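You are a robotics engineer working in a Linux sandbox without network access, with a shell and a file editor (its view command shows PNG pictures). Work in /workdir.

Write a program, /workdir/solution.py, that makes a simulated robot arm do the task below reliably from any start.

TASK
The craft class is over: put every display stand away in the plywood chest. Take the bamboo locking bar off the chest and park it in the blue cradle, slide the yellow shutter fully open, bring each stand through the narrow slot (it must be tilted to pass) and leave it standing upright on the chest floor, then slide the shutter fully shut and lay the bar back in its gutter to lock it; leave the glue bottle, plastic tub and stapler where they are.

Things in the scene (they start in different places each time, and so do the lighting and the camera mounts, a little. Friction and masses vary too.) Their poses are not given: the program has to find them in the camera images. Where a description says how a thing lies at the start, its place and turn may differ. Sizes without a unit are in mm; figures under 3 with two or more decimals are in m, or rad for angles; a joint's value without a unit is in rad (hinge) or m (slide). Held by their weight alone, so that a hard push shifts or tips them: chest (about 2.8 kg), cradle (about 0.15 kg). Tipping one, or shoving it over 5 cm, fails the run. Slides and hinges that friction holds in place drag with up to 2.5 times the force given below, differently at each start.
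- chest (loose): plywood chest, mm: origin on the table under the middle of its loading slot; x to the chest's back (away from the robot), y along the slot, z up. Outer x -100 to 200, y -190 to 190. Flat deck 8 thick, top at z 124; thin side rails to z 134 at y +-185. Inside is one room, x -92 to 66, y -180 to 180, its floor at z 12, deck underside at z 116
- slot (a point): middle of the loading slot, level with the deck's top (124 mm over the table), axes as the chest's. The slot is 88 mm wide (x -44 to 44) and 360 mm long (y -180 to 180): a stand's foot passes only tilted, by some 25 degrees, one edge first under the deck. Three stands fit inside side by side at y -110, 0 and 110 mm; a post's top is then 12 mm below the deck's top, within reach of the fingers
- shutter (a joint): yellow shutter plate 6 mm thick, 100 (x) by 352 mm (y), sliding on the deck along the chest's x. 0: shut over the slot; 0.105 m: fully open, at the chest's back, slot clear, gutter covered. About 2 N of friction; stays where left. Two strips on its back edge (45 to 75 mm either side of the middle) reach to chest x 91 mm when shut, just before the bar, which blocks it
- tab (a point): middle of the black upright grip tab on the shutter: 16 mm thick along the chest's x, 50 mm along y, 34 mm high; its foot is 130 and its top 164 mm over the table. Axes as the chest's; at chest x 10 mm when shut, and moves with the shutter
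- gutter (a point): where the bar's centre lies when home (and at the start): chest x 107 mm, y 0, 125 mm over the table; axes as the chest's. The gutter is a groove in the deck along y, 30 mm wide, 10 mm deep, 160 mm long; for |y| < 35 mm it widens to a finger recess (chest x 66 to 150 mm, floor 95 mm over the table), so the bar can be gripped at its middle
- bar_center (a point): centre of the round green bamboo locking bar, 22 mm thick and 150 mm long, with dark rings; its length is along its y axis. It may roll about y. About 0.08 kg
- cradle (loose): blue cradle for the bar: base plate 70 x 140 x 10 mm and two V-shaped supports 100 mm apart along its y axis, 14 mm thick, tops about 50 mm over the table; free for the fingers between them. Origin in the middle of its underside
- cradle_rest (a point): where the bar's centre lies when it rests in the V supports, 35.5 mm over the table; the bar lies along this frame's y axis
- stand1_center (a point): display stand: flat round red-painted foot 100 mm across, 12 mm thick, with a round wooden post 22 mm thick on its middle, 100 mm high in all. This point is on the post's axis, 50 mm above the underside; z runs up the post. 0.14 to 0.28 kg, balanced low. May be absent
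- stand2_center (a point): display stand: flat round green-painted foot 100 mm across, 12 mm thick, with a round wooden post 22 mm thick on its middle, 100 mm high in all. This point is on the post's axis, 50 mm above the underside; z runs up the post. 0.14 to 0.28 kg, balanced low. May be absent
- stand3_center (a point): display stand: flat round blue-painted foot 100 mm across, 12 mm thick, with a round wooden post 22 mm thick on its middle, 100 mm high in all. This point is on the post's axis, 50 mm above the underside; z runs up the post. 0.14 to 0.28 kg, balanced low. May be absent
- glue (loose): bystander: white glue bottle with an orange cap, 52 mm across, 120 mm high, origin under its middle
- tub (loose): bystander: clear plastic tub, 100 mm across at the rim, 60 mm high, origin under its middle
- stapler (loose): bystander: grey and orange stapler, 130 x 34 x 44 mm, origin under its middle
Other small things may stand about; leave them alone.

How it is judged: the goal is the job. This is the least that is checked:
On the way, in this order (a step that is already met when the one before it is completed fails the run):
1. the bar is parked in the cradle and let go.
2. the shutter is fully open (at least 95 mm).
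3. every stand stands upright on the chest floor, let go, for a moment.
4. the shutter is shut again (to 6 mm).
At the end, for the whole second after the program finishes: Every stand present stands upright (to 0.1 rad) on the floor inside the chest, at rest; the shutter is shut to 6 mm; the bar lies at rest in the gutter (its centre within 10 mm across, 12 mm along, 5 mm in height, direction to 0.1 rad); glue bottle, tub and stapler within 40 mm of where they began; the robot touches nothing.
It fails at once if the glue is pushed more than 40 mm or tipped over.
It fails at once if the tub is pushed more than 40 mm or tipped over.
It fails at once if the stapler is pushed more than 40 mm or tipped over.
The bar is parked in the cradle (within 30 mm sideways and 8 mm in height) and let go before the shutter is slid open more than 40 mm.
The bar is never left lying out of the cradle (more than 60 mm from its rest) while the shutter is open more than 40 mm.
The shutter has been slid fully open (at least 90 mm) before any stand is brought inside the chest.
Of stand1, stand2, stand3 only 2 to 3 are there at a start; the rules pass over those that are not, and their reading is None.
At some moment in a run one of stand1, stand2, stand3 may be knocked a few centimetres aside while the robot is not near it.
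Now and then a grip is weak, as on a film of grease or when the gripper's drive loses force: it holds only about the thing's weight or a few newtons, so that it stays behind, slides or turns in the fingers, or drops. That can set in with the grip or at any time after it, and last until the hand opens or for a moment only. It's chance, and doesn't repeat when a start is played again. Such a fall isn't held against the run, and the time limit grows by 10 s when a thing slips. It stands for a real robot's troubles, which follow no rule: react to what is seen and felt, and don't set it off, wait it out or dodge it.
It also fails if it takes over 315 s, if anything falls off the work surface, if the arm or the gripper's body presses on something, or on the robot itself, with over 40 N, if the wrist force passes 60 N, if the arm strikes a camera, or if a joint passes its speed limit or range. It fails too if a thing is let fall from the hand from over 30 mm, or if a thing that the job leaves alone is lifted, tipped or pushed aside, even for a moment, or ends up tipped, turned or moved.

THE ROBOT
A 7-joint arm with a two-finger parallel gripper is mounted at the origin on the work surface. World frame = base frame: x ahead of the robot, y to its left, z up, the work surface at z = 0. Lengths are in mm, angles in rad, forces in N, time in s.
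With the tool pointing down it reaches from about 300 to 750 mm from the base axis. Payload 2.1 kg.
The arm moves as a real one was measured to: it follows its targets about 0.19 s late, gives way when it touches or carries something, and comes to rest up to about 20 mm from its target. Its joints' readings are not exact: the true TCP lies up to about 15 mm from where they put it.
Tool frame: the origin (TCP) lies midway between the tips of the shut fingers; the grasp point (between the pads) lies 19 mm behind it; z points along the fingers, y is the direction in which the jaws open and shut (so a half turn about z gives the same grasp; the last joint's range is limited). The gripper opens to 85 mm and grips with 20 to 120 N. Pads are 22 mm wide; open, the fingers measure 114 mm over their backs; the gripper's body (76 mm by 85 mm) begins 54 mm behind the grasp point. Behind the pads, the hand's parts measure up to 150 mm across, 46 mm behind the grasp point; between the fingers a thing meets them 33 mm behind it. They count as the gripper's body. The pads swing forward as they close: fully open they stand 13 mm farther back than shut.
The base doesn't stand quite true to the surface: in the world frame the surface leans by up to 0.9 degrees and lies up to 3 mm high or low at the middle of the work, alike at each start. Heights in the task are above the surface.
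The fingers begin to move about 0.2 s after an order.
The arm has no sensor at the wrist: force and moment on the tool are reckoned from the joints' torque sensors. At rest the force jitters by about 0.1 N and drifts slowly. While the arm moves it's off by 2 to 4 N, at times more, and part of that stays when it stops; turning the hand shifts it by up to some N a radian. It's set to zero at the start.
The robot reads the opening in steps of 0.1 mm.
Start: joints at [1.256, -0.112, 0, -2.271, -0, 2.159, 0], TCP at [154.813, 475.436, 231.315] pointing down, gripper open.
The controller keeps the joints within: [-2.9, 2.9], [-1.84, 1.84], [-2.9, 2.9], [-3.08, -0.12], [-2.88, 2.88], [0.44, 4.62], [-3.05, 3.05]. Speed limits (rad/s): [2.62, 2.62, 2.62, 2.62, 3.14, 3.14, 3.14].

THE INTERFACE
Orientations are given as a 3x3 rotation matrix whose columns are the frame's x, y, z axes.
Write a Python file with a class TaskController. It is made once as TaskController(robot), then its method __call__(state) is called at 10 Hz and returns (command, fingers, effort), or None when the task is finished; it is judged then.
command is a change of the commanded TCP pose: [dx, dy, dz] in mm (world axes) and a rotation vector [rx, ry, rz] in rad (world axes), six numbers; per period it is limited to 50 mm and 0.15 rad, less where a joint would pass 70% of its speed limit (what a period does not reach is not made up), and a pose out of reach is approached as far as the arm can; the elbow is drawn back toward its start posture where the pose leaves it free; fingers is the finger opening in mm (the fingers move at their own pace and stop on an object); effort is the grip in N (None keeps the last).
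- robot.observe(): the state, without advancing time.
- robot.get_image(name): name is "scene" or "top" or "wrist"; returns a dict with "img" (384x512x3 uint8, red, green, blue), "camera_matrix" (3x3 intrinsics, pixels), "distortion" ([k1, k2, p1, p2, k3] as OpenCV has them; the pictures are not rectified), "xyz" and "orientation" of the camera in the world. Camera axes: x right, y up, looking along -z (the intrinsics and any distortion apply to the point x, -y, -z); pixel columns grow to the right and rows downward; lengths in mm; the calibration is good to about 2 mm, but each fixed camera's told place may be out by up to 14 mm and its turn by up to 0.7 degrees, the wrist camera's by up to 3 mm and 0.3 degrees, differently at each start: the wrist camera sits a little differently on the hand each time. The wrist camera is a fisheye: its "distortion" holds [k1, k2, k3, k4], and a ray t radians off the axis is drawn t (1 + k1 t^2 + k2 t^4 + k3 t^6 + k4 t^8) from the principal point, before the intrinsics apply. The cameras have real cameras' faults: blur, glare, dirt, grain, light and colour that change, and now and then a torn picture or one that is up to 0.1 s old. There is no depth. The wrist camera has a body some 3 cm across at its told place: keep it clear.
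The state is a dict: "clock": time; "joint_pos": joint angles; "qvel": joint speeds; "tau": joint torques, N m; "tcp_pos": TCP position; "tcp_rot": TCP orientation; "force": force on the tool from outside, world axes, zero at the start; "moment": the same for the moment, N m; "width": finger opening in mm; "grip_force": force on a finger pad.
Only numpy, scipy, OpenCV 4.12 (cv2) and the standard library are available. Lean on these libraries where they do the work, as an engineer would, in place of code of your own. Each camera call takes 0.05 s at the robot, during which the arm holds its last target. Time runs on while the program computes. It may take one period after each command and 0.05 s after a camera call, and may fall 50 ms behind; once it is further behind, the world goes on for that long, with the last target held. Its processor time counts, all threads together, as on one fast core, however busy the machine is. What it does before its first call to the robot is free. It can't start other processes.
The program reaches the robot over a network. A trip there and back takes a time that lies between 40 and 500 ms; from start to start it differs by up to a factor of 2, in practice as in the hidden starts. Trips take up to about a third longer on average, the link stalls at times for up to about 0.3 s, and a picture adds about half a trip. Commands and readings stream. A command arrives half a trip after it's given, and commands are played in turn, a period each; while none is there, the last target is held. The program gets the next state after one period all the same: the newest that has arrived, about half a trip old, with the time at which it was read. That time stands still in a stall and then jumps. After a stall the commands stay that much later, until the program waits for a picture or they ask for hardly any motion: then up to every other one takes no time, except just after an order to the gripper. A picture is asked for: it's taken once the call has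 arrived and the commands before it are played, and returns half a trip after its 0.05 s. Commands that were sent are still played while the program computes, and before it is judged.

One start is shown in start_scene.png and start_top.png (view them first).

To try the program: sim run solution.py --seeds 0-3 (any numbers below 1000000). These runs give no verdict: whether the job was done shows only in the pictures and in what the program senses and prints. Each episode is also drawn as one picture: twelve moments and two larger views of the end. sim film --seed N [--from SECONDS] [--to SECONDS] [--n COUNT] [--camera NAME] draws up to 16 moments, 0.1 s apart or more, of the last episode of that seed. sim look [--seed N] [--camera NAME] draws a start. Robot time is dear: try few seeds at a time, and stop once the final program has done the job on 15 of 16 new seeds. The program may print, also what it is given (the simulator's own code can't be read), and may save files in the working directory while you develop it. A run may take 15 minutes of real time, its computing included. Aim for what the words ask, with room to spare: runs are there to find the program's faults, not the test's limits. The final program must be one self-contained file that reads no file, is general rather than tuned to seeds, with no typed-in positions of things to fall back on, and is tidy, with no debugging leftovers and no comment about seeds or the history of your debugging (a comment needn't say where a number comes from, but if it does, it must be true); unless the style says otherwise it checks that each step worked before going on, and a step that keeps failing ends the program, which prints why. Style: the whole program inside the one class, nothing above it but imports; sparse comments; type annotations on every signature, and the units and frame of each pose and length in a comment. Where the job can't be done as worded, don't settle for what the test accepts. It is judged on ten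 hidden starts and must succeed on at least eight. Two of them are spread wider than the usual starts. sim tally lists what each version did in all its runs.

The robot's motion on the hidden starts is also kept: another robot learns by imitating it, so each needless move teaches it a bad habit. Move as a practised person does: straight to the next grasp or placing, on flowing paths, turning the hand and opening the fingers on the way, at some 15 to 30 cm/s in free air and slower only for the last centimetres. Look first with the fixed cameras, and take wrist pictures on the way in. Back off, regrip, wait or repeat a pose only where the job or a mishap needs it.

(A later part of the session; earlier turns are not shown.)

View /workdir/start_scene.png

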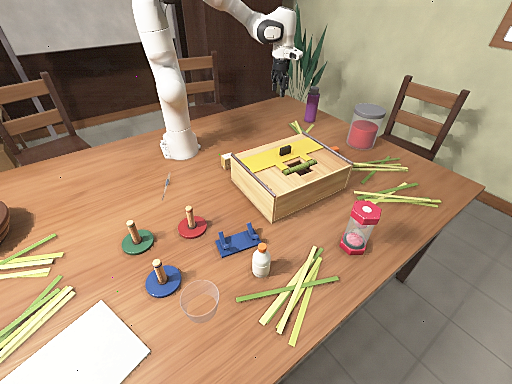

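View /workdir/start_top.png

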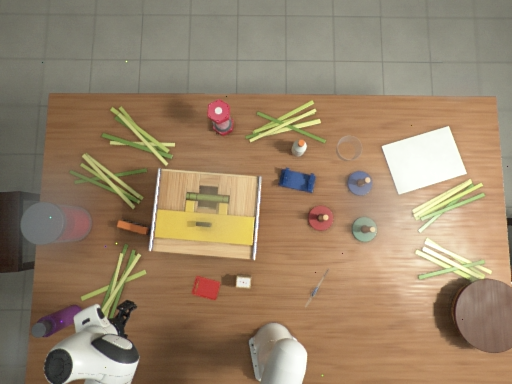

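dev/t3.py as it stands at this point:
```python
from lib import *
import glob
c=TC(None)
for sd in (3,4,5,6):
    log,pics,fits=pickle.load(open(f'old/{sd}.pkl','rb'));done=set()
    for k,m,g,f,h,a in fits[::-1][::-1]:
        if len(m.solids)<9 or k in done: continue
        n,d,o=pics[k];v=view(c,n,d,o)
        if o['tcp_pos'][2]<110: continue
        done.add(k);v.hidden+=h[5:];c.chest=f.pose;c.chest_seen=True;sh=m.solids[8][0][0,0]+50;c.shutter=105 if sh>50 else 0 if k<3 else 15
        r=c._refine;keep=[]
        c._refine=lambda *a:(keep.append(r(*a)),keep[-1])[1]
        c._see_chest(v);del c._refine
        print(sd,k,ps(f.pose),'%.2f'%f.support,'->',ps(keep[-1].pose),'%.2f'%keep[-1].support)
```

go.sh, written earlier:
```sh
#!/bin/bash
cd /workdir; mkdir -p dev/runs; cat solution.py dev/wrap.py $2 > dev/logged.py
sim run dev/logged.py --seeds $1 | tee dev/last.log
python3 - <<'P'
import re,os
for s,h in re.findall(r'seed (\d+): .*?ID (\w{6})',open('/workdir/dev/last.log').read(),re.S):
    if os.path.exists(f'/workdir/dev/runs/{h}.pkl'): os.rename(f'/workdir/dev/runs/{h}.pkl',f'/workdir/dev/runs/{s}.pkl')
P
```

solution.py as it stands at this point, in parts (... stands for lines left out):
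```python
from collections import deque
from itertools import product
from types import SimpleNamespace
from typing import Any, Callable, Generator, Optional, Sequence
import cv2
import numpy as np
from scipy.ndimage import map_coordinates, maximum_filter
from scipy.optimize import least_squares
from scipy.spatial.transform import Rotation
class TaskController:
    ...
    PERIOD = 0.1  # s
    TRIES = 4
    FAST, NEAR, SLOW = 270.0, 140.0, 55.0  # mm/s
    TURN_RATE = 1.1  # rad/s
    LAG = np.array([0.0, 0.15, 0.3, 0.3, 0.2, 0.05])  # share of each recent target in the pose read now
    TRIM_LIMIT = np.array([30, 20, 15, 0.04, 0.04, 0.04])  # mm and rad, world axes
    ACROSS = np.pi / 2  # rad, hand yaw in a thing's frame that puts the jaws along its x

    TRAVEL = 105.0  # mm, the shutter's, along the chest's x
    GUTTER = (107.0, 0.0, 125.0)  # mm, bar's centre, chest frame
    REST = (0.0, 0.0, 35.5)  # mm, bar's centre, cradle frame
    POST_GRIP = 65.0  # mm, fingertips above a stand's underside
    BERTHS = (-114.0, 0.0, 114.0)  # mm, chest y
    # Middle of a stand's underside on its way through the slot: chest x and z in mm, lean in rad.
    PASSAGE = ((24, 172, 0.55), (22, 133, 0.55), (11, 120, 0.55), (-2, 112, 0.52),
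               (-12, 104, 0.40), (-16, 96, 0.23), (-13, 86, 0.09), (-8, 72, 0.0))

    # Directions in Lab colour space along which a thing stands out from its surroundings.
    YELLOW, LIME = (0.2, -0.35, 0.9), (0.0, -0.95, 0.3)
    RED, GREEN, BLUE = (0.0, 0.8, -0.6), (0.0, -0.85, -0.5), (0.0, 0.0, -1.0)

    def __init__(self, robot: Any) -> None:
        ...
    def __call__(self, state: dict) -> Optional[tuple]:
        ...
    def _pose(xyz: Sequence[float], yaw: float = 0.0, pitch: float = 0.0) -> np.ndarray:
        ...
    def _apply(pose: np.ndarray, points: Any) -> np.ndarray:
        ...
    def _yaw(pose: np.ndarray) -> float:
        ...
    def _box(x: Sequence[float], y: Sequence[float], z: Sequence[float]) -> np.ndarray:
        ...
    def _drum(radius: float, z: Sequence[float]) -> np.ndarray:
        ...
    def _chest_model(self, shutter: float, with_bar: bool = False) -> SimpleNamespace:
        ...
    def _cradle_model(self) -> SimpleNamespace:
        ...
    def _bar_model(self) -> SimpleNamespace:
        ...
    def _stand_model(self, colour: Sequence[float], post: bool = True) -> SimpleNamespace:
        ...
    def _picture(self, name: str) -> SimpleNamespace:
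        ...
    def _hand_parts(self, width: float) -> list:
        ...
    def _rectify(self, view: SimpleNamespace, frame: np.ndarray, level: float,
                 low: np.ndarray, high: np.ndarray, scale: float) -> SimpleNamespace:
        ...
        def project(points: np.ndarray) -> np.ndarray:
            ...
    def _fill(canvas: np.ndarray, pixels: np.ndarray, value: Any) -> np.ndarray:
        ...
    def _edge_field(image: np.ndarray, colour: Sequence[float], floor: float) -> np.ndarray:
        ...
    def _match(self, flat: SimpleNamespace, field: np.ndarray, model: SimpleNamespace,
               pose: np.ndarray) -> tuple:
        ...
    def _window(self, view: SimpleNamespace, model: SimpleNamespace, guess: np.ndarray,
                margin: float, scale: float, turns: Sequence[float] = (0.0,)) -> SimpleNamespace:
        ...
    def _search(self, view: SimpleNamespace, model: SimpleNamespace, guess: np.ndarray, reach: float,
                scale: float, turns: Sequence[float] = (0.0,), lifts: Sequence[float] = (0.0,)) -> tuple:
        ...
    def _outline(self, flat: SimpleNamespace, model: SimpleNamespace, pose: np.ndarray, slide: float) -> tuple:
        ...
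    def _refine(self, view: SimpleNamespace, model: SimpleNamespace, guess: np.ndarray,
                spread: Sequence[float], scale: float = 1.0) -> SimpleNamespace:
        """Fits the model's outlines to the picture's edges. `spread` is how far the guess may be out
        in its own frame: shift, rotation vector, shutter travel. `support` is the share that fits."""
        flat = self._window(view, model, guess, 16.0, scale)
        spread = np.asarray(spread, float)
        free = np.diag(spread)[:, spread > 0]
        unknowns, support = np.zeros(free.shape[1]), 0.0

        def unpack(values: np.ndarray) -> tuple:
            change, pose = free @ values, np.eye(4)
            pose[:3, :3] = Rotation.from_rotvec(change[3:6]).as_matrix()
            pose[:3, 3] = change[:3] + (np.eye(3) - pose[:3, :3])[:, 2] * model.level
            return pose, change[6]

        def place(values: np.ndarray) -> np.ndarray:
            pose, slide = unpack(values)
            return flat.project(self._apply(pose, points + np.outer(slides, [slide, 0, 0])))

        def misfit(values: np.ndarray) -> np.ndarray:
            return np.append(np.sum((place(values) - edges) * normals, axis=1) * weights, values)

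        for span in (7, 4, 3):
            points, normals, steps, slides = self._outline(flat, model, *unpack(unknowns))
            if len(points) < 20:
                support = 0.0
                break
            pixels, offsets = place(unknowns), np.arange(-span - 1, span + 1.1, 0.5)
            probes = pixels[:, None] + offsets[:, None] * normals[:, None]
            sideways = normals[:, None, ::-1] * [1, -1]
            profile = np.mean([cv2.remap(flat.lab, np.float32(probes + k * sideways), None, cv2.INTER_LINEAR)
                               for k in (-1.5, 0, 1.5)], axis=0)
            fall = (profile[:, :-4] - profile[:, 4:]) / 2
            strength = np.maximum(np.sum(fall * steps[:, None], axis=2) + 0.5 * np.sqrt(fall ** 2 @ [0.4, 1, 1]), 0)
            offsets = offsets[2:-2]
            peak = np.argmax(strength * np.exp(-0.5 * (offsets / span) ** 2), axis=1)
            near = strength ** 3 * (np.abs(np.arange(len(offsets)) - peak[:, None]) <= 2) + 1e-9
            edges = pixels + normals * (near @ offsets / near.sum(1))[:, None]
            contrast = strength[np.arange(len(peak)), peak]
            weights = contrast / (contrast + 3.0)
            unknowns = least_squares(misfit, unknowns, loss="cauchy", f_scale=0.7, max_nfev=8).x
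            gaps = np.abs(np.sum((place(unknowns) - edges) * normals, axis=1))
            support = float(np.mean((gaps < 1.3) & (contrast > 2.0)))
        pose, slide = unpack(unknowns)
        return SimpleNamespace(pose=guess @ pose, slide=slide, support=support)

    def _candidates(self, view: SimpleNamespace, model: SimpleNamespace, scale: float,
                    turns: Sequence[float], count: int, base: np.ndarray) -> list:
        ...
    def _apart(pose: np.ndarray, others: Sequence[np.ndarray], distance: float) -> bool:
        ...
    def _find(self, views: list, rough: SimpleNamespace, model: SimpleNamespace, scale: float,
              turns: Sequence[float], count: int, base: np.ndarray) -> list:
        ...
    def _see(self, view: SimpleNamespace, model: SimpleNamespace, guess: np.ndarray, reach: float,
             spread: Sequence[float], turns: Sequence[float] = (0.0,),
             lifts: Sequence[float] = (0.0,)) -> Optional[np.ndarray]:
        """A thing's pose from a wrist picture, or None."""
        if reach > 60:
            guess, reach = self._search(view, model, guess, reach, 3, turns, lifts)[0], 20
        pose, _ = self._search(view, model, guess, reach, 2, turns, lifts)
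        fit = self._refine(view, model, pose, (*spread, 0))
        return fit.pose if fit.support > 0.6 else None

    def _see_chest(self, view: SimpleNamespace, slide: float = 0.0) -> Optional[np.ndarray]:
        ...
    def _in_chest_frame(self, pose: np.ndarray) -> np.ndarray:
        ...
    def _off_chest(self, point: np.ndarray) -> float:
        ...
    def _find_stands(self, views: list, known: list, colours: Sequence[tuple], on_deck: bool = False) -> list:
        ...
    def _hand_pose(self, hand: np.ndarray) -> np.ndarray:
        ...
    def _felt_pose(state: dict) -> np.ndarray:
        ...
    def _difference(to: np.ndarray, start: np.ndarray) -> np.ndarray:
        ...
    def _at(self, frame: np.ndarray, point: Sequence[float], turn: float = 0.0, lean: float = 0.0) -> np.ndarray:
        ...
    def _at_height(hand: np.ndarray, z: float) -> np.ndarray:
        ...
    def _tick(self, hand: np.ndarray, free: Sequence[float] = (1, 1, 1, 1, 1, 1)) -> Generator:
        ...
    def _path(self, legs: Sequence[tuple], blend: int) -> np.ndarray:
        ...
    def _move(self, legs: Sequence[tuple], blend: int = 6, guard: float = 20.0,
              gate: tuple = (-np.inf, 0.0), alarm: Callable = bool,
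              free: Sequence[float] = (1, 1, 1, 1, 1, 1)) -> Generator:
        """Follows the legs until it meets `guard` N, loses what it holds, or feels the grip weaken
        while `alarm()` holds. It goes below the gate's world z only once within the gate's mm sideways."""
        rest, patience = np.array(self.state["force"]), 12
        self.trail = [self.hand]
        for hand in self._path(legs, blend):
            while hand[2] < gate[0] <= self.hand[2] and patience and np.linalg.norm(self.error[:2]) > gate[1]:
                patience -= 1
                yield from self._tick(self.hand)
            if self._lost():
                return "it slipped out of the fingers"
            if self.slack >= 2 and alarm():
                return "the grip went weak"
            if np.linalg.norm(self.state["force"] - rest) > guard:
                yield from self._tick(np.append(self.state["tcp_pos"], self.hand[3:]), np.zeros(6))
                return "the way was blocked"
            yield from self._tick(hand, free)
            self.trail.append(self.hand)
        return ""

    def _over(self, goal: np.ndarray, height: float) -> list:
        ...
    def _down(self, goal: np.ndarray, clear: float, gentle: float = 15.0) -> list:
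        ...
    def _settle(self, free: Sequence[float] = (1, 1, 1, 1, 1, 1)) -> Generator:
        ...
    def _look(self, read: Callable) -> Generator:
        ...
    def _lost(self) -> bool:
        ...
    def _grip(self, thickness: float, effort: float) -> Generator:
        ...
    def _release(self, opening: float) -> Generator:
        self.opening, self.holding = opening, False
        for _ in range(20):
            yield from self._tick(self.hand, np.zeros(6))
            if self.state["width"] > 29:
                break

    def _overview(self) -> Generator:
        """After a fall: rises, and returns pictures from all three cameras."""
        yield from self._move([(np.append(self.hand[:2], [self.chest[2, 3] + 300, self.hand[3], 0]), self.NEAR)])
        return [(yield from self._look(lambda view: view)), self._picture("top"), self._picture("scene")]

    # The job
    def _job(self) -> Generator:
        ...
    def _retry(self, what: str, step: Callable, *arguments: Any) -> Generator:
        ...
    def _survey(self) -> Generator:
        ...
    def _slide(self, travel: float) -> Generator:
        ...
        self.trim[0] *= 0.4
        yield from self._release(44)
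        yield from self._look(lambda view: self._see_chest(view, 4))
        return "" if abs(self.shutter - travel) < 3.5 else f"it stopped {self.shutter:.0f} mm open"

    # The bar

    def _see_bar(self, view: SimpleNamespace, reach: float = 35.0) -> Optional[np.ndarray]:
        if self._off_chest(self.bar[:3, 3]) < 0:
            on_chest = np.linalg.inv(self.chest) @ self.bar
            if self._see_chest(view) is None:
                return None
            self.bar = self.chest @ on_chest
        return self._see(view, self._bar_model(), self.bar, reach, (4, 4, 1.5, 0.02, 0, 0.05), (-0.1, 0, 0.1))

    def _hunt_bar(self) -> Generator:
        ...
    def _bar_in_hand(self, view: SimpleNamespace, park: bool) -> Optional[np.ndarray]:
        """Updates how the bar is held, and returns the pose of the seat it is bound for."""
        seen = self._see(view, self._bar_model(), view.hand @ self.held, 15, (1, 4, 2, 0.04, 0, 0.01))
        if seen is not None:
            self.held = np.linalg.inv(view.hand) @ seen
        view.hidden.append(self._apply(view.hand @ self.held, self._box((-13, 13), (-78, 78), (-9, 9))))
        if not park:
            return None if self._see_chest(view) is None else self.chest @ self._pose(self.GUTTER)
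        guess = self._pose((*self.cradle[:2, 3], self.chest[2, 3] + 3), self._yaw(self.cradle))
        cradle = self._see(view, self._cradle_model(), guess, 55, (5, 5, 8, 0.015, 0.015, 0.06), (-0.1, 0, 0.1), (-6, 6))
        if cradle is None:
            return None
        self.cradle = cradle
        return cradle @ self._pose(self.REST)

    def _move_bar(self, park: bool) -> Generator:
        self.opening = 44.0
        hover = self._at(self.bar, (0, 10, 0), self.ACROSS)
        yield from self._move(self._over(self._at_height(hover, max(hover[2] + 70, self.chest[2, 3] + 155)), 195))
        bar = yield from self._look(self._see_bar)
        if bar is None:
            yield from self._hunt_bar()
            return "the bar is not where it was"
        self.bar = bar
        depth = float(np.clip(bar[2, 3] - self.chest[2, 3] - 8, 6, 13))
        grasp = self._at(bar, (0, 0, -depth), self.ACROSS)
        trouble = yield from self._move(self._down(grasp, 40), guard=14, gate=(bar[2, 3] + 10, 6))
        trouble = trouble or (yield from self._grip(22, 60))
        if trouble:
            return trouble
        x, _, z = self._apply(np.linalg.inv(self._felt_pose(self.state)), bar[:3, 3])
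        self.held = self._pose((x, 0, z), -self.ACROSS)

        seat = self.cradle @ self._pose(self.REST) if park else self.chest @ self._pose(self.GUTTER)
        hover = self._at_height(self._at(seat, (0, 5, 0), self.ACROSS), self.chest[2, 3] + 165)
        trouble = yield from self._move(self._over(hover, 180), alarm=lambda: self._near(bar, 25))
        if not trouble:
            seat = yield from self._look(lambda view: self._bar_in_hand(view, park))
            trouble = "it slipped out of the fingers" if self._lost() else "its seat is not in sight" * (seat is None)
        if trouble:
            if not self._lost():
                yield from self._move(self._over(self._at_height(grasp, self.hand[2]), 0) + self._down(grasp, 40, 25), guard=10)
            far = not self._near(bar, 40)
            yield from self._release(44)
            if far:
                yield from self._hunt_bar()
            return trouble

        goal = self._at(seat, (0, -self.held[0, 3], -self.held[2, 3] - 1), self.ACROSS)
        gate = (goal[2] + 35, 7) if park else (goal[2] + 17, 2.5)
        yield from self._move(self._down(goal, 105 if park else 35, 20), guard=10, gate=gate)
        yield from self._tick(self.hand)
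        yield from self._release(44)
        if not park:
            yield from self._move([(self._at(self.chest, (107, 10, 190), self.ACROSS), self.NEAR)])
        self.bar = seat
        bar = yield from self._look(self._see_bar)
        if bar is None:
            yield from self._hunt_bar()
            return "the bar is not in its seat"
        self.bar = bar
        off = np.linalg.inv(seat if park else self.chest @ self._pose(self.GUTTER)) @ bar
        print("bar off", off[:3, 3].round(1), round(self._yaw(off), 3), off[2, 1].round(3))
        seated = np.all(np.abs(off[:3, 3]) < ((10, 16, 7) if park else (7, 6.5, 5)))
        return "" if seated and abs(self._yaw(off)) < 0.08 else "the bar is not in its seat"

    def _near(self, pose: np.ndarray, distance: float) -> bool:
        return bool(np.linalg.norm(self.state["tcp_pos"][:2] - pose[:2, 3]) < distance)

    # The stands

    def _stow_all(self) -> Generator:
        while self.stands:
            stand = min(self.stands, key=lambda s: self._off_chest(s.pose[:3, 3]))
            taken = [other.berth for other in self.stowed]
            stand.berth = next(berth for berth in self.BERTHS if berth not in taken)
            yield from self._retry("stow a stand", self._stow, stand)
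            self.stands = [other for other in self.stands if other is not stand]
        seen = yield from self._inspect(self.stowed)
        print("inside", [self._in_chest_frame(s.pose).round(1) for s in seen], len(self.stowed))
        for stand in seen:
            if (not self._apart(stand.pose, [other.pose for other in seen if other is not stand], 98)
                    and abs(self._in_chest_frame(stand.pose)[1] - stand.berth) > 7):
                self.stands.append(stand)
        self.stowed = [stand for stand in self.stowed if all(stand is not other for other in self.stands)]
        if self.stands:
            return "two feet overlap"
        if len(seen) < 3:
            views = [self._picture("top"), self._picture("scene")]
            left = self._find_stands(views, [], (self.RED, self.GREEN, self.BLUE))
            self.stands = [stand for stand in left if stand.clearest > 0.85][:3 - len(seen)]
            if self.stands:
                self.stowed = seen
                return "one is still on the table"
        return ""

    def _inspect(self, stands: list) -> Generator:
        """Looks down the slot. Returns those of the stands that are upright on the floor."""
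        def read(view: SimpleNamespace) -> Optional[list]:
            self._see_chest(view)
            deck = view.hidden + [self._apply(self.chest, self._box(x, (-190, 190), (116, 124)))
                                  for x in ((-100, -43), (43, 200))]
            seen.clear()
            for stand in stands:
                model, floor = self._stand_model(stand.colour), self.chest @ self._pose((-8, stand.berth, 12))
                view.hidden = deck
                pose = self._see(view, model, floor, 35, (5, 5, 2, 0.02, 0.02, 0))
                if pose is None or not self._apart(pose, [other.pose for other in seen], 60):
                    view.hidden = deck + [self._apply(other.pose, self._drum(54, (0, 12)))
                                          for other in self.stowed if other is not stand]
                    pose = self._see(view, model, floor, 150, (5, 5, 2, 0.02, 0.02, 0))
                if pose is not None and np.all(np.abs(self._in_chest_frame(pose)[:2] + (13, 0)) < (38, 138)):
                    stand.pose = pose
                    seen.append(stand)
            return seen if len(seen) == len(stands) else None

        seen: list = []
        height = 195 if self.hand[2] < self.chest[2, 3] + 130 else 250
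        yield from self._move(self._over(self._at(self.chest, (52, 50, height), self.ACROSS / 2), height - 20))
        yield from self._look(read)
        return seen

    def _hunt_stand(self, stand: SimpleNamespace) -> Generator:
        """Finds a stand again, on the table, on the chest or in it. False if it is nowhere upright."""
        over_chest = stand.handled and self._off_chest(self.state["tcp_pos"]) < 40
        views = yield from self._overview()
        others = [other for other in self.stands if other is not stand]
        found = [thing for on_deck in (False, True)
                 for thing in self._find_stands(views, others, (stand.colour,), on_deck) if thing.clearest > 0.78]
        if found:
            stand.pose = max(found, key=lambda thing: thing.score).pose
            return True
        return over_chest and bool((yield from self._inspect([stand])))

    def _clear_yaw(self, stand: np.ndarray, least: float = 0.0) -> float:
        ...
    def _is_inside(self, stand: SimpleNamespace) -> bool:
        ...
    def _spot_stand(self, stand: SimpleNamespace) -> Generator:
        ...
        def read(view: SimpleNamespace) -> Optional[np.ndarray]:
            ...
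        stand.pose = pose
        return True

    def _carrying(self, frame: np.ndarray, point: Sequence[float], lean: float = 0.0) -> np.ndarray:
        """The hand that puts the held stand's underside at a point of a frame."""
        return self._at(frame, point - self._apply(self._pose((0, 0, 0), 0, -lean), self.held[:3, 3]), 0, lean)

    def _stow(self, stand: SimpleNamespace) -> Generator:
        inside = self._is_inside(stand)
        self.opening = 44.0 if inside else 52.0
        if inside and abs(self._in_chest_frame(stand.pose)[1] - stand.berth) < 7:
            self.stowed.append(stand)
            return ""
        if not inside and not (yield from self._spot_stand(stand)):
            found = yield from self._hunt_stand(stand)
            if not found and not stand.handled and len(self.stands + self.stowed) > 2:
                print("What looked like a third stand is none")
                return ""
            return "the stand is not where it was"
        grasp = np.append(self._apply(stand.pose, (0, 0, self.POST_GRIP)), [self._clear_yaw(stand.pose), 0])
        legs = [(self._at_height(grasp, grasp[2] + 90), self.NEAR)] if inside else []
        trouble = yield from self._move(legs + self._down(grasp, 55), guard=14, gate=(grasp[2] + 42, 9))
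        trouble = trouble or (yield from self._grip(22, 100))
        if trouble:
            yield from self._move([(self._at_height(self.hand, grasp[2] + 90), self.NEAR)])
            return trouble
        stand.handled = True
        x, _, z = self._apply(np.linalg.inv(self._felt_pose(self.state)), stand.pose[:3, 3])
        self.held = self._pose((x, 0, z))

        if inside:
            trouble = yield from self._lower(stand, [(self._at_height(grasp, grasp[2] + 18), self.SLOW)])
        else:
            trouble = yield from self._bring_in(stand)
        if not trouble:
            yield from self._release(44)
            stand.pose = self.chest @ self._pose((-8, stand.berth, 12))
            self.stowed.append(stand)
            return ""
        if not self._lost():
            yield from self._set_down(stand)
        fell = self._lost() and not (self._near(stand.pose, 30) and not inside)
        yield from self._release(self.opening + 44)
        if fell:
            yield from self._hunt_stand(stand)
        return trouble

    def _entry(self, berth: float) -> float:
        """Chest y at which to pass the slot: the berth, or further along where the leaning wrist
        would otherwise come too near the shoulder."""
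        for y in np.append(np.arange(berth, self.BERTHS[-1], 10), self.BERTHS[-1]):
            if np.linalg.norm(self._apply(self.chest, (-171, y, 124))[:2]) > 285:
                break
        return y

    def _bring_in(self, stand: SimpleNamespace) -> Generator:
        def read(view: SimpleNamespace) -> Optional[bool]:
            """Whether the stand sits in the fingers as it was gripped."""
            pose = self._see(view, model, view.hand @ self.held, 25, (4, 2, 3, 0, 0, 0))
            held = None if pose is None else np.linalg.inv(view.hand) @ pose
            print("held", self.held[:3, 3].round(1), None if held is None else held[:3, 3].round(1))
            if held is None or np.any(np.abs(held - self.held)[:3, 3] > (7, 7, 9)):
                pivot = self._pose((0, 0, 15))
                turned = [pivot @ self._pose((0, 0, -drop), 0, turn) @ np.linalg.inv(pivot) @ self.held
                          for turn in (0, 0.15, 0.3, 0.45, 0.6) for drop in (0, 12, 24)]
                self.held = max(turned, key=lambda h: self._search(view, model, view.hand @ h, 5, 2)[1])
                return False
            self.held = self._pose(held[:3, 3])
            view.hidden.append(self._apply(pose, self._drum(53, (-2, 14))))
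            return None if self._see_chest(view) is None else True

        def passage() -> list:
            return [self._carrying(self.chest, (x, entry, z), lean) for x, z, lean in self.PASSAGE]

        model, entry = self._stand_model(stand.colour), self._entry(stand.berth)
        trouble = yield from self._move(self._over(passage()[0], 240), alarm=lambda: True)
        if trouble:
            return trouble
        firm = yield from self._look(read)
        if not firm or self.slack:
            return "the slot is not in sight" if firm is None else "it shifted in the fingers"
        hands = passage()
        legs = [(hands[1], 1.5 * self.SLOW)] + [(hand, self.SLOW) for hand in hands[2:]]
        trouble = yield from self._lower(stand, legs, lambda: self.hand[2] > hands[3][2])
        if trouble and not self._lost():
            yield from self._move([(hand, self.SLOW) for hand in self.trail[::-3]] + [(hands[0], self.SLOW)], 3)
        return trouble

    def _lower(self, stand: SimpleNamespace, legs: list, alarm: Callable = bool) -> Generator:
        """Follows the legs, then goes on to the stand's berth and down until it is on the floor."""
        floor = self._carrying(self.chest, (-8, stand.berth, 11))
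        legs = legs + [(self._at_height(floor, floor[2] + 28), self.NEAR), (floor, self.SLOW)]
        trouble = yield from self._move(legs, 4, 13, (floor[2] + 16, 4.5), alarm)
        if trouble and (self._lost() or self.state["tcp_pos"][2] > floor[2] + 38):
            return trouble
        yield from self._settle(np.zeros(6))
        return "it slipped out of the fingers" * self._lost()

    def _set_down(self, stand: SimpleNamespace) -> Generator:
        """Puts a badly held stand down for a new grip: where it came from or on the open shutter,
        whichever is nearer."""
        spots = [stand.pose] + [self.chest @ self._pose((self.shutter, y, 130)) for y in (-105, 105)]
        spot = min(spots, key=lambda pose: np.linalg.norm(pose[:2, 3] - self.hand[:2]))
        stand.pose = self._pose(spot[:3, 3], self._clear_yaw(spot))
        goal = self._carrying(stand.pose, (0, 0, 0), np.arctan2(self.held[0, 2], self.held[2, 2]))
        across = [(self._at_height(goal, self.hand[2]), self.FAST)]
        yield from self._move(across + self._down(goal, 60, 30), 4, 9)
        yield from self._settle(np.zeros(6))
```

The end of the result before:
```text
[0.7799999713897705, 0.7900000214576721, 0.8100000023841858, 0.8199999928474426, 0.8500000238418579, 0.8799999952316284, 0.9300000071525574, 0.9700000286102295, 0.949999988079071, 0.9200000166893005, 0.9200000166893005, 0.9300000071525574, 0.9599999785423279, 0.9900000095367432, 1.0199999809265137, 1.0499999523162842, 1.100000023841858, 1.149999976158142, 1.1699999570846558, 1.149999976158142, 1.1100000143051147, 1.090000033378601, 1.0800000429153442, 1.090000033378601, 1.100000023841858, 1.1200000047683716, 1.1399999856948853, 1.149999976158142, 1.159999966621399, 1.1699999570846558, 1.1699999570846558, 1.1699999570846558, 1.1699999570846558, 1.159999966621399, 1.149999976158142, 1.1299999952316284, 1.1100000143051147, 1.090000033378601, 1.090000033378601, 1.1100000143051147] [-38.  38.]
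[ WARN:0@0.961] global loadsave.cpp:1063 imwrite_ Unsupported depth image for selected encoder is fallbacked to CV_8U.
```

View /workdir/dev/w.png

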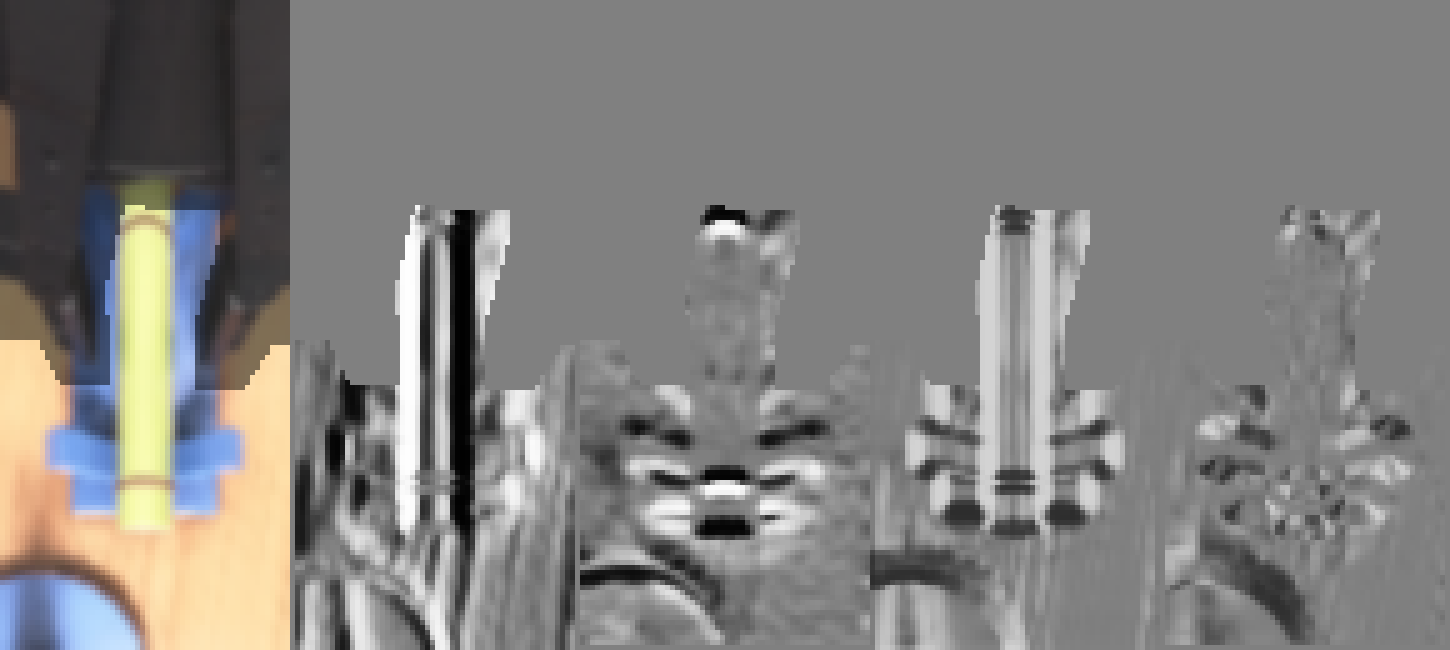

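```bash
cd /workdir; python3 - <<'E'
s=open('solution.py').read()
def rep(a,b):
    global s
    assert s.count(a)==1,a
    s=s.replace(a,b)
def cut(a,b,new):
    global s
    i=s.index(a);j=s.index(b,i) if b else len(s);s=s[:i]+new+s[j:]
rep("TRIES = 4","TRIES = 5")
rep('''    PASSAGE = ((24, 172, 0.55), (22, 133, 0.55), (11, 120, 0.55), (-2, 112, 0.52),
               (-12, 104, 0.40), (-16, 96, 0.23), (-13, 86, 0.09), (-8, 72, 0.0))''','''    PASSAGE = ((52, 175, 0.22), (28, 152, 0.55), (22, 133, 0.55), (11, 120, 0.55), (-2, 112, 0.52),
               (-12, 104, 0.40), (-16, 96, 0.23), (-13, 86, 0.09), (-8, 72, 0.0))''')
rep('''            return np.append(np.sum((place(values) - edges) * normals, axis=1) * weights, values)
''','''            gaps = np.sum((place(values) - edges) * normals, axis=1)
            return np.append(weights * np.sign(gaps) * np.sqrt(np.log1p(gaps ** 2)), values)
''')
rep('''            weights = contrast / (contrast + 3.0)
            unknowns = least_squares(misfit, unknowns, loss="cauchy", f_scale=0.7, max_nfev=8).x
''','''            # Errors along one edge go together, so each solid counts as a few measurements only.
            weights = contrast / (contrast + 2.0) * np.sqrt(60 * len(model.solids) / len(points))
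            unknowns = least_squares(misfit, unknowns, max_nfev=10).x
''')
rep("(contrast > 2.0)","(contrast > 1.2)")
rep("for span in (7, 4, 3):","for span in (7, 5, 3, 3):")
rep('''lifts: Sequence[float] = (0.0,)) -> Optional[np.ndarray]:
        """A thing's''','''lifts: Sequence[float] = (0.0,), scale: float = 1.0) -> Optional[np.ndarray]:
        """A thing's''')
rep("fit = self._refine(view, model, pose, (*spread, 0))","fit = self._refine(view, model, pose, (*spread, 0), scale)")
rep("view.hand @ self.held, 15, (1, 4, 2, 0.04, 0, 0.01))","view.hand @ self.held, 9, (1.5, 4, 3, 0.03, 0, 0.01))")
rep('''    def _overview(self)''','''    def _pick_up(self, thing: np.ndarray, turn: float, effort: float, hover: np.ndarray, height: float,
                 alarm: Callable) -> Generator:
        """Grips the thing between the fingers and carries it to `hover`. If the grip weakens on the
        way up, puts it back and grips anew. Sets `held`, the thing's pose in the hand frame."""
        grasp, trouble = self.hand, ""
        for _ in range(self.TRIES):
            trouble = yield from self._grip(22, effort)
            if trouble:
                break
            x, _, z = self._apply(np.linalg.inv(self._felt_pose(self.state)), thing[:3, 3])
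            self.held = self._pose((x, 0, z), -turn)
            trouble = yield from self._move(self._over(hover, height), alarm=alarm)
            if trouble != self.WEAK or np.linalg.norm((self.hand - grasp)[:2]) > 3:
                break
            print(f"{self.state['clock']:.1f} s: {trouble}, gripping anew")
            if (yield from self._move(self._down(grasp, 25, 25), 3, 9)) == self.LOST:
                return self.LOST
            yield from self._release(44)
        return trouble

    def _near(self, pose: np.ndarray, distance: float) -> bool:
        return bool(np.linalg.norm(self.state["tcp_pos"][:2] - pose[:2, 3]) < distance)

    def _overview(self)''')
s=s.replace('"it slipped out of the fingers"','self.LOST').replace('"the grip went weak"','self.WEAK')
rep('''
    TRAVEL =''','''    LOST, WEAK = "it slipped out of the fingers", "the grip went weak"

    TRAVEL =''')
cut('''        trouble = yield from self._move(self._down(grasp, 40), guard=14''','''    # The stands''','''        trouble = yield from self._move(self._down(grasp, 40), guard=14, gate=(bar[2, 3] + 10, 6))
        if trouble:
            return trouble

        seat = self.cradle @ self._pose(self.REST) if park else self.chest @ self._pose(self.GUTTER)
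        hover = self._at_height(self._at(seat, (0, 5, 0), self.ACROSS), self.chest[2, 3] + 165)
        trouble = yield from self._pick_up(bar, self.ACROSS, 60, hover, 180, lambda: self._near(bar, 25))
        if not trouble:
            seat = yield from self._look(lambda view: self._bar_in_hand(view, park))
            trouble = self.LOST if self._lost() else "its seat is not in sight" if seat is None else ""
        if trouble:
            if self.holding and not self._lost():
                back = [(self._at_height(grasp, self.hand[2]), self.FAST)]
                yield from self._move(back + self._down(grasp, 105, 25), guard=10)
            fell = not self._near(bar, 40)
            yield from self._release(44)
            if fell:
                yield from self._hunt_bar()
            return trouble

        goal = self._at(seat, (0, -self.held[0, 3], -self.held[2, 3] - 1), self.ACROSS)
        gate = (goal[2] + 35, 7) if park else (goal[2] + 17, 2.5)
        yield from self._move(self._down(goal, 105 if park else 35, 20), guard=10, gate=gate)
        yield from self._tick(self.hand)
        yield from self._release(44)
        self.bar = seat
        yield from self._move([(self._over_bar(), 0.8 * self.FAST)])
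        bar = yield from self._look(self._see_bar)
        if bar is None:
            yield from self._hunt_bar()
            return "the bar is not in its seat"
        off = np.linalg.inv(self.bar) @ bar
        self.bar = bar
        print("bar off", off[:3, 3].round(1), round(self._yaw(off), 3), off[2, 1].round(3))
        seated = np.all(np.abs(off[:3, 3]) < ((10, 16, 7) if park else (7, 6.5, 5)))
        return "" if seated and abs(self._yaw(off)) < 0.08 else "the bar is not in its seat"

''')
rep('''    def _move_bar(self, park: bool) -> Generator:
        self.opening = 44.0
        hover = self._at(self.bar, (0, 10, 0), self.ACROSS)
        yield from self._move(self._over(self._at_height(hover, max(hover[2] + 70, self.chest[2, 3] + 155)), 195))
''','''    def _over_bar(self) -> np.ndarray:
        """The hand from which the wrist camera sees the whole bar."""
        hand = self._at(self.bar, (0, 8, 0), self.ACROSS)
        return self._at_height(hand, max(hand[2] + 70, self.chest[2, 3] + 155))

    def _move_bar(self, park: bool) -> Generator:
        self.opening = 44.0
        yield from self._move(self._over(self._over_bar(), 195))
''')
rep("def _see_bar(self, view: SimpleNamespace, reach: float = 35.0)","def _see_bar(self, view: SimpleNamespace)")
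rep("self.bar, reach, (4, 4, 1.5, 0.02, 0, 0.05)","self.bar, 35, (4, 4, 1.5, 0.015, 0, 0.05)")

cut('''    def _stow_all(self)''','''    def _hunt_stand''','''    def _stow_all(self) -> Generator:
        while self.stands:
            stand = min(self.stands, key=lambda s: self._off_chest(s.pose[:3, 3]))
            yield from self._retry("stow a stand", self._stow, stand)
            self.stands = [other for other in self.stands if other is not stand]
        seen = yield from self._inspect(self.stowed)
        print("inside", [self._in_chest_frame(s.pose).round(1) for s in seen], len(self.stowed))
        for index, stand in enumerate(seen):
            if not self._apart(stand.pose, [earlier.pose for earlier in seen[:index]], 96):
                self.stands, self.stowed = [stand], [other for other in self.stowed if other is not stand]
                return "one rests on another's foot"
        if len(seen) < 3:
            views = [self._picture("top"), self._picture("scene")]
            left = self._find_stands(views, [], (self.RED, self.GREEN, self.BLUE))
            self.stands = [stand for stand in left if stand.clearest > 0.85][:3 - len(seen)]
            if self.stands:
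                self.stowed = seen
                return "one is still on the table"
        return ""

    def _see_inside(self, view: SimpleNamespace, stands: list) -> list:
        """Those of the stands that show upright on the chest's floor, with their poses updated."""
        hidden = view.hidden + [self._apply(self.chest, self._box(x, (-190, 190), (116, 124)))
                                for x in ((-100, -43), (43, 200))]
        seen: list = []
        for reach in (25, 130):
            for stand in (s for s in stands if all(s is not other for other in seen)):
                y = np.clip(self._in_chest_frame(stand.pose)[1], -130, 130)
                view.hidden = hidden + [self._apply(other.pose, self._drum(50, (12,))) for other in seen]
                pose = self._see(view, self._stand_model(stand.colour), self.chest @ self._pose((-8, y, 12)),
                                 reach, (5, 5, 2, 0.01, 0.01, 0), scale=1.4)
                if (pose is not None and np.all(np.abs(self._in_chest_frame(pose)[:2] + (13, 0)) < (38, 138))
                        and self._apart(pose, [other.pose for other in seen], 55)):
                    stand.pose = pose
                    seen.append(stand)
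        return [stand for stand in stands if any(stand is other for other in seen)]

    def _inspect(self, stands: list) -> Generator:
        """Looks down the slot. Returns those of the stands that are upright on the floor."""
        def read(view: SimpleNamespace) -> Optional[list]:
            self._see_chest(view)
            seen[:] = self._see_inside(view, stands)
            return seen if len(seen) == len(stands) else None

        seen: list = []
        height = 195 if self.hand[2] < self.chest[2, 3] + 130 else 250
        yield from self._move(self._over(self._at(self.chest, (52, 50, height), self.ACROSS / 2), height - 20))
        yield from self._look(read)
        return seen

''')
rep('''        return over_chest and bool((yield from self._inspect([stand])))''','''        if not over_chest:
            return False
        stand.pose = fall
        return any(stand is other for other in (yield from self._inspect(self.stowed + [stand])))''')
rep('''        views = yield from self._overview()
        others''','''        fall = self._felt_pose(self.state)
        views = yield from self._overview()
        others''')
cut('''    def _stow(self, stand''','''    def _set_down''','''    def _stow(self, stand: SimpleNamespace) -> Generator:
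        inside = self._is_inside(stand)
        if inside and self._apart(stand.pose, [other.pose for other in self.stowed], 96):
            self.stowed.append(stand)
            return ""
        self.opening = 44.0 if inside else 52.0
        if not inside and not (yield from self._spot_stand(stand)):
            found = yield from self._hunt_stand(stand)
            if not found and not stand.handled and len(self.stands + self.stowed) > 2:
                print("What looked like a third stand is none")
                return ""
            return "the stand is not where it was"
        grasp = np.append(self._apply(stand.pose, (0, 0, self.POST_GRIP)), [self._clear_yaw(stand.pose), 0])
        legs = [(self._at_height(grasp, grasp[2] + 90), self.NEAR)] if inside else []
        trouble = yield from self._move(legs + self._down(grasp, 55, 55 if inside else 15), guard=14,
                                        gate=(grasp[2] + 42, 9))
        if trouble:
            yield from self._move([(self._at_height(self.hand, grasp[2] + 90), self.NEAR)])
            return trouble

        stand.handled = True
        self.held = self._pose((0, 0, -self.POST_GRIP))
        if inside:
            hover = self._at_height(grasp, grasp[2] + 20)
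        else:
            x, z, lean = self.PASSAGE[0]
            hover = self._carrying(self.chest, (x, self._plan()[0], z), lean)
        trouble = yield from self._pick_up(stand.pose, 0, 100, hover, 240, lambda: not inside)
        if not trouble and inside:
            trouble = yield from self._lower([], self._plan(self._in_chest_frame(stand.pose)[1]))
        elif not trouble:
            trouble = yield from self._bring_in(stand)
        if not trouble:
            stand.pose = self._felt_pose(self.state) @ self.held
            self.stowed.append(stand)
        elif self.holding and not self._lost() and not inside:
            yield from self._set_down(stand)
        fell = self._lost() and (inside or not self._near(stand.pose, 30))
        yield from self._release(44)
        if fell:
            yield from self._hunt_stand(stand)
        return trouble

    def _plan(self, entry: Optional[float] = None) -> tuple:
        """Where the next stand passes the slot (unless given), where it must go to push aside the
        stands that are in its way, and where it is left; all as chest y."""
        # Leaning, the wrist would come too near the shoulder before this point of the slot.
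        reachable = next((y for y in range(-120, 120, 5)
                          if np.linalg.norm(self._apply(self.chest, (-171, y, 124))[:2]) > 285), 120)
        others = sorted((self._in_chest_frame(stand.pose) for stand in self.stowed), key=lambda place: place[1])
        last, plans = len(self.stands) == 1, []
        for (index, berth), split in product(enumerate(self.BERTHS), range(len(others) + 1)):
            if split > index or len(others) - split > 2 - index:
                continue
            room = np.array([-121.0, 121.0] if last else [max(berth - 9, -121), min(berth + 9, 121)])
            window, pushes = np.array([-122.0, 122.0]), []
            for side, neighbours in ((0, others[:split][-1:]), (1, others[split:][:1])):
                for x, y, _ in neighbours:
                    away, tighter = 1 - 2 * side, (max, min)[side]
                    limit = y + away * np.sqrt(109 ** 2 - (x + 8) ** 2)
                    room[side], window[side] = tighter(room[side], limit), tighter(window[side], y + away * 72)
                    if (limit - berth) * away > 0:
                        pushes.append(berth - away * 54)
            if room[0] <= room[1]:
                berth, pushes = np.clip(berth, min(room[0] + 4, room.mean()), max(room[1] - 4, room.mean())), []
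            wanted = max(berth, reachable) if entry is None else entry
            through = np.clip(wanted, *window) if window[0] < window[1] else window.mean()
            cost = (100 * len(pushes) + (20 if last else 150) * index + 30 * max(window[0] - window[1], 0)
                    + (2 * max(reachable - through, 0) if entry is None else 30 * abs(through - entry)))
            plans.append((cost, through if entry is None else entry, pushes, berth))
        return min(plans)[1:]

    def _bring_in(self, stand: SimpleNamespace) -> Generator:
        def read(view: SimpleNamespace) -> Optional[bool]:
            """Whether the stand sits in the fingers as it was gripped."""
            pose = self._see(view, model, view.hand @ self.held, 25, (4, 2, 3, 0, 0, 0))
            held = None if pose is None else np.linalg.inv(view.hand) @ pose
            print("held", self.held[:3, 3].round(1), None if held is None else held[:3, 3].round(1))
            if held is None or np.any(np.abs(held - self.held)[:3, 3] > (7, 7, 9)):
                pivot = self._pose((0, 0, 15))
                turned = [pivot @ self._pose((0, 0, -drop), 0, turn) @ np.linalg.inv(pivot) @ self.held
                          for turn in (0, 0.12, 0.24) for drop in (0, 12, 24)]
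                self.held = max(turned, key=lambda h: self._search(view, model, view.hand @ h, 5, 2)[1])
                return False
            self.held = self._pose(held[:3, 3])
            view.hidden.append(self._apply(pose, self._drum(53, (-2, 14))))
            if self._see_chest(view) is None:
                return None
            print("others", [self._in_chest_frame(s.pose).round(1) for s in self._see_inside(view, self.stowed)], len(self.stowed))
            return True

        model = self._stand_model(stand.colour)
        firm = yield from self._look(read)
        if not firm or self.slack:
            return "the slot is not in sight" if firm is None else "it shifted in the fingers"
        plan = self._plan()
        print("plan", plan)
        hands = [self._carrying(self.chest, (x, plan[0], z), lean) for x, z, lean in self.PASSAGE]
        legs = [(hands[1], 0.7 * self.NEAR)] + [(hand, self.SLOW) for hand in hands[2:]]
        trouble = yield from self._lower(legs, plan, lambda: self.hand[2] > hands[4][2])
        if trouble and not self._lost():
            yield from self._move([(hand, self.SLOW) for hand in self.trail[::-3] + self.trail[:1]], 3)
        return trouble

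    def _lower(self, legs: list, plan: tuple, alarm: Callable = bool) -> Generator:
        """Follows the legs, makes room inside the chest as planned, and stands the held stand down."""
        entry, pushes, berth = plan
        if pushes:
            # The foot passes over the other feet and meets their posts low down.
            legs = legs + [(self._carrying(self.chest, (-8, y, 35)), 1.4 * self.SLOW) for y in (entry, *pushes)]
            legs += [(legs[-1][0] + (0, 0, 1, 0, 0), 3.0)]
        floor = self._carrying(self.chest, (-8, berth, 10))
        legs = legs + [(self._at_height(floor, floor[2] + 27), self.NEAR), (floor, self.SLOW)]
        trouble = yield from self._move(legs, 4, 13, (floor[2] + 17, 4.5), alarm)
        if trouble and (self._lost() or self.state["tcp_pos"][2] > floor[2] + 38):
            return trouble
        yield from self._settle(np.zeros(6))
        return self.LOST if self._lost() else ""

''')
open('solution.py','w').write(s)
E
cd dev; python3 t3.py | cut -c1-150 | awk '{print $1,$2,$NF}' | paste -s; cd ..; time dev/go.sh 0-3
```

```text
3 2 0.89	3 5 0.95	3 7 0.94	3 10 0.98	3 13 0.80	3 15 0.95	3 17 0.96	4 2 0.88	4 5 0.94	4 7 0.87	4 10 0.97	5 2 0.85	5 5 0.94	5 7 0.85	5 10 0.99	6 2 0.89	6 5 0.94	6 7 0.98	6 10 0.77	6 12 0.93	6 14 0.93
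seed 0: ran (70.89 s, 4.47 s of it while the program computed)
  peaks (forces smoothed over 0.04 s; joint_speed as a share of its limit): {'wrist_N': 8.74, 'joint_speed': 0.4}
  printed:
    bar off [ 0.4 -3.5 -0.1] -0.006 0.002
    held [  0.9   0.  -66.1] [  1.4   1.  -71.5]
    others [] 0
    plan (np.float64(-114.0), [], np.float64(-114.0))
    held [ -0.6   0.  -67. ] [ -0.2   0.9 -67.7]
    others [array([  -3.1, -111.9,    9. ])] 1
    plan (np.float64(1.0181732412227547), [], np.float64(1.0181732412227547))
    inside [array([  -4.5, -113.2,    7.3]), array([-37.8,   3.9,  10.4])] 2
    bar off [ 1.7 -3.4 -1.1] 0.003 -0.0
    ID 95a402
seed 1: ran (72.78 s, 4.16 s of it while the program computed)
  peaks (forces smoothed over 0.04 s; joint_speed as a share of its limit): {'wrist_N': 8.73, 'joint_speed': 0.39}
  printed:
    bar off [ 1.1 -1.4 -0.7] 0.01 -0.002
    held [ -0.8   0.  -67.8] [  0.4  -2.3 -67.3]
    others [] 0
    plan (np.float64(-114.0), [], np.float64(-114.0))
    held [ -2.4   0.  -68.1] [ -0.3  -2.8 -68. ]
    others [array([  -3.5, -115.1,   10.2])] 1
    plan (np.float64(0.0), [], np.float64(0.0))
    inside [array([  -4.6, -115.8,    9.7]), array([-37.9,  63.2,   9.4])] 2
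    61.8 s: the grip went weak, gripping anew
    bar off [ 2.6 -2.4 -0.6] 0.002 -0.0
    ID 9f92a7
seed 2: ran (81.18 s, 3.57 s of it while the program computed)
  peaks (forces smoothed over 0.04 s; joint_speed as a share of its limit): {'wrist_N': 10.12, 'joint_speed': 0.41}
  printed:
    bar off [ 0.7 -2.8 -0.6] 0.005 -0.001
    held [  3.    0.  -68.1] [  4.2   0.4 -67.4]
    others [] 0
    plan (np.float64(-114.0), [], np.float64(-114.0))
    held [ -3.3   0.  -67.3] [ -1.7   0.1 -65. ]
    others [array([   0.3, -115. ,    8.5])] 1
    plan (np.float64(0.0), [], np.float64(0.0))
    held [ -2.2   0.  -67.4] [ -0.4   0.2 -66. ]
    others [array([  -2.3, -113.1,   10.4]), array([-4.9,  1.1,  8.4])] 2
    plan (np.float64(114.035435790259), [], np.float64(114.035435790259))
    inside [array([  -1.9, -114.8,    9.8]), array([-5.3,  2.3,  9.6]), array([-28.3, 127.9,   9.7])] 3
    bar off [ 1.5 -2.3 -1.1] 0.001 0.003
    ID 1728e8
seed 3: ran (83.19 s, 3.62 s of it while the program computed)
  peaks (forces smoothed over 0.04 s; joint_speed as a share of its limit): {'wrist_N': 8.2, 'joint_speed': 0.42}
  printed:
    bar off [ 1.7 -1.8 -0.2] 0.017 0.002
    held [ -1.2   0.  -66.2] [ -0.4  -0.7 -64.8]
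    others [] 0
    plan (np.float64(-100.0), [], np.float64(-114.0))
    held [  6.6   0.  -69.1] [  7.1  -0.2 -67.2]
    others [array([  -5.3, -113.3,   10.1])] 1
    plan (np.float64(0.0), [], np.float64(0.0))
    held [ -1.    0.  -67.5] [  0.6  -1.  -65.3]
    others [array([  -5.3, -114.7,    8.9]), array([-4.3,  0.8,  8.9])] 2
    plan (np.float64(114.0), [], np.float64(114.0))
    inside [array([  -5.6, -114.2,    9.1]), array([-4.9,  2. , 10.7]), array([ -4.7, 119. ,   9.5])] 3
    bar off [ 3.5 -1.  -0.8] 0.001 0.004
    ID 2013c2
seed 0 drawn, picture: /workdir/pics/film_38_0.png
seed 1 drawn, picture: /workdir/pics/film_38_1.png
seed 2 drawn, picture: /workdir/pics/film_38_2.png
seed 3 drawn, picture: /workdir/pics/film_38_3.png
4 run

real	1m32.165s
user	0m0.065s
sys	0m0.035s
```

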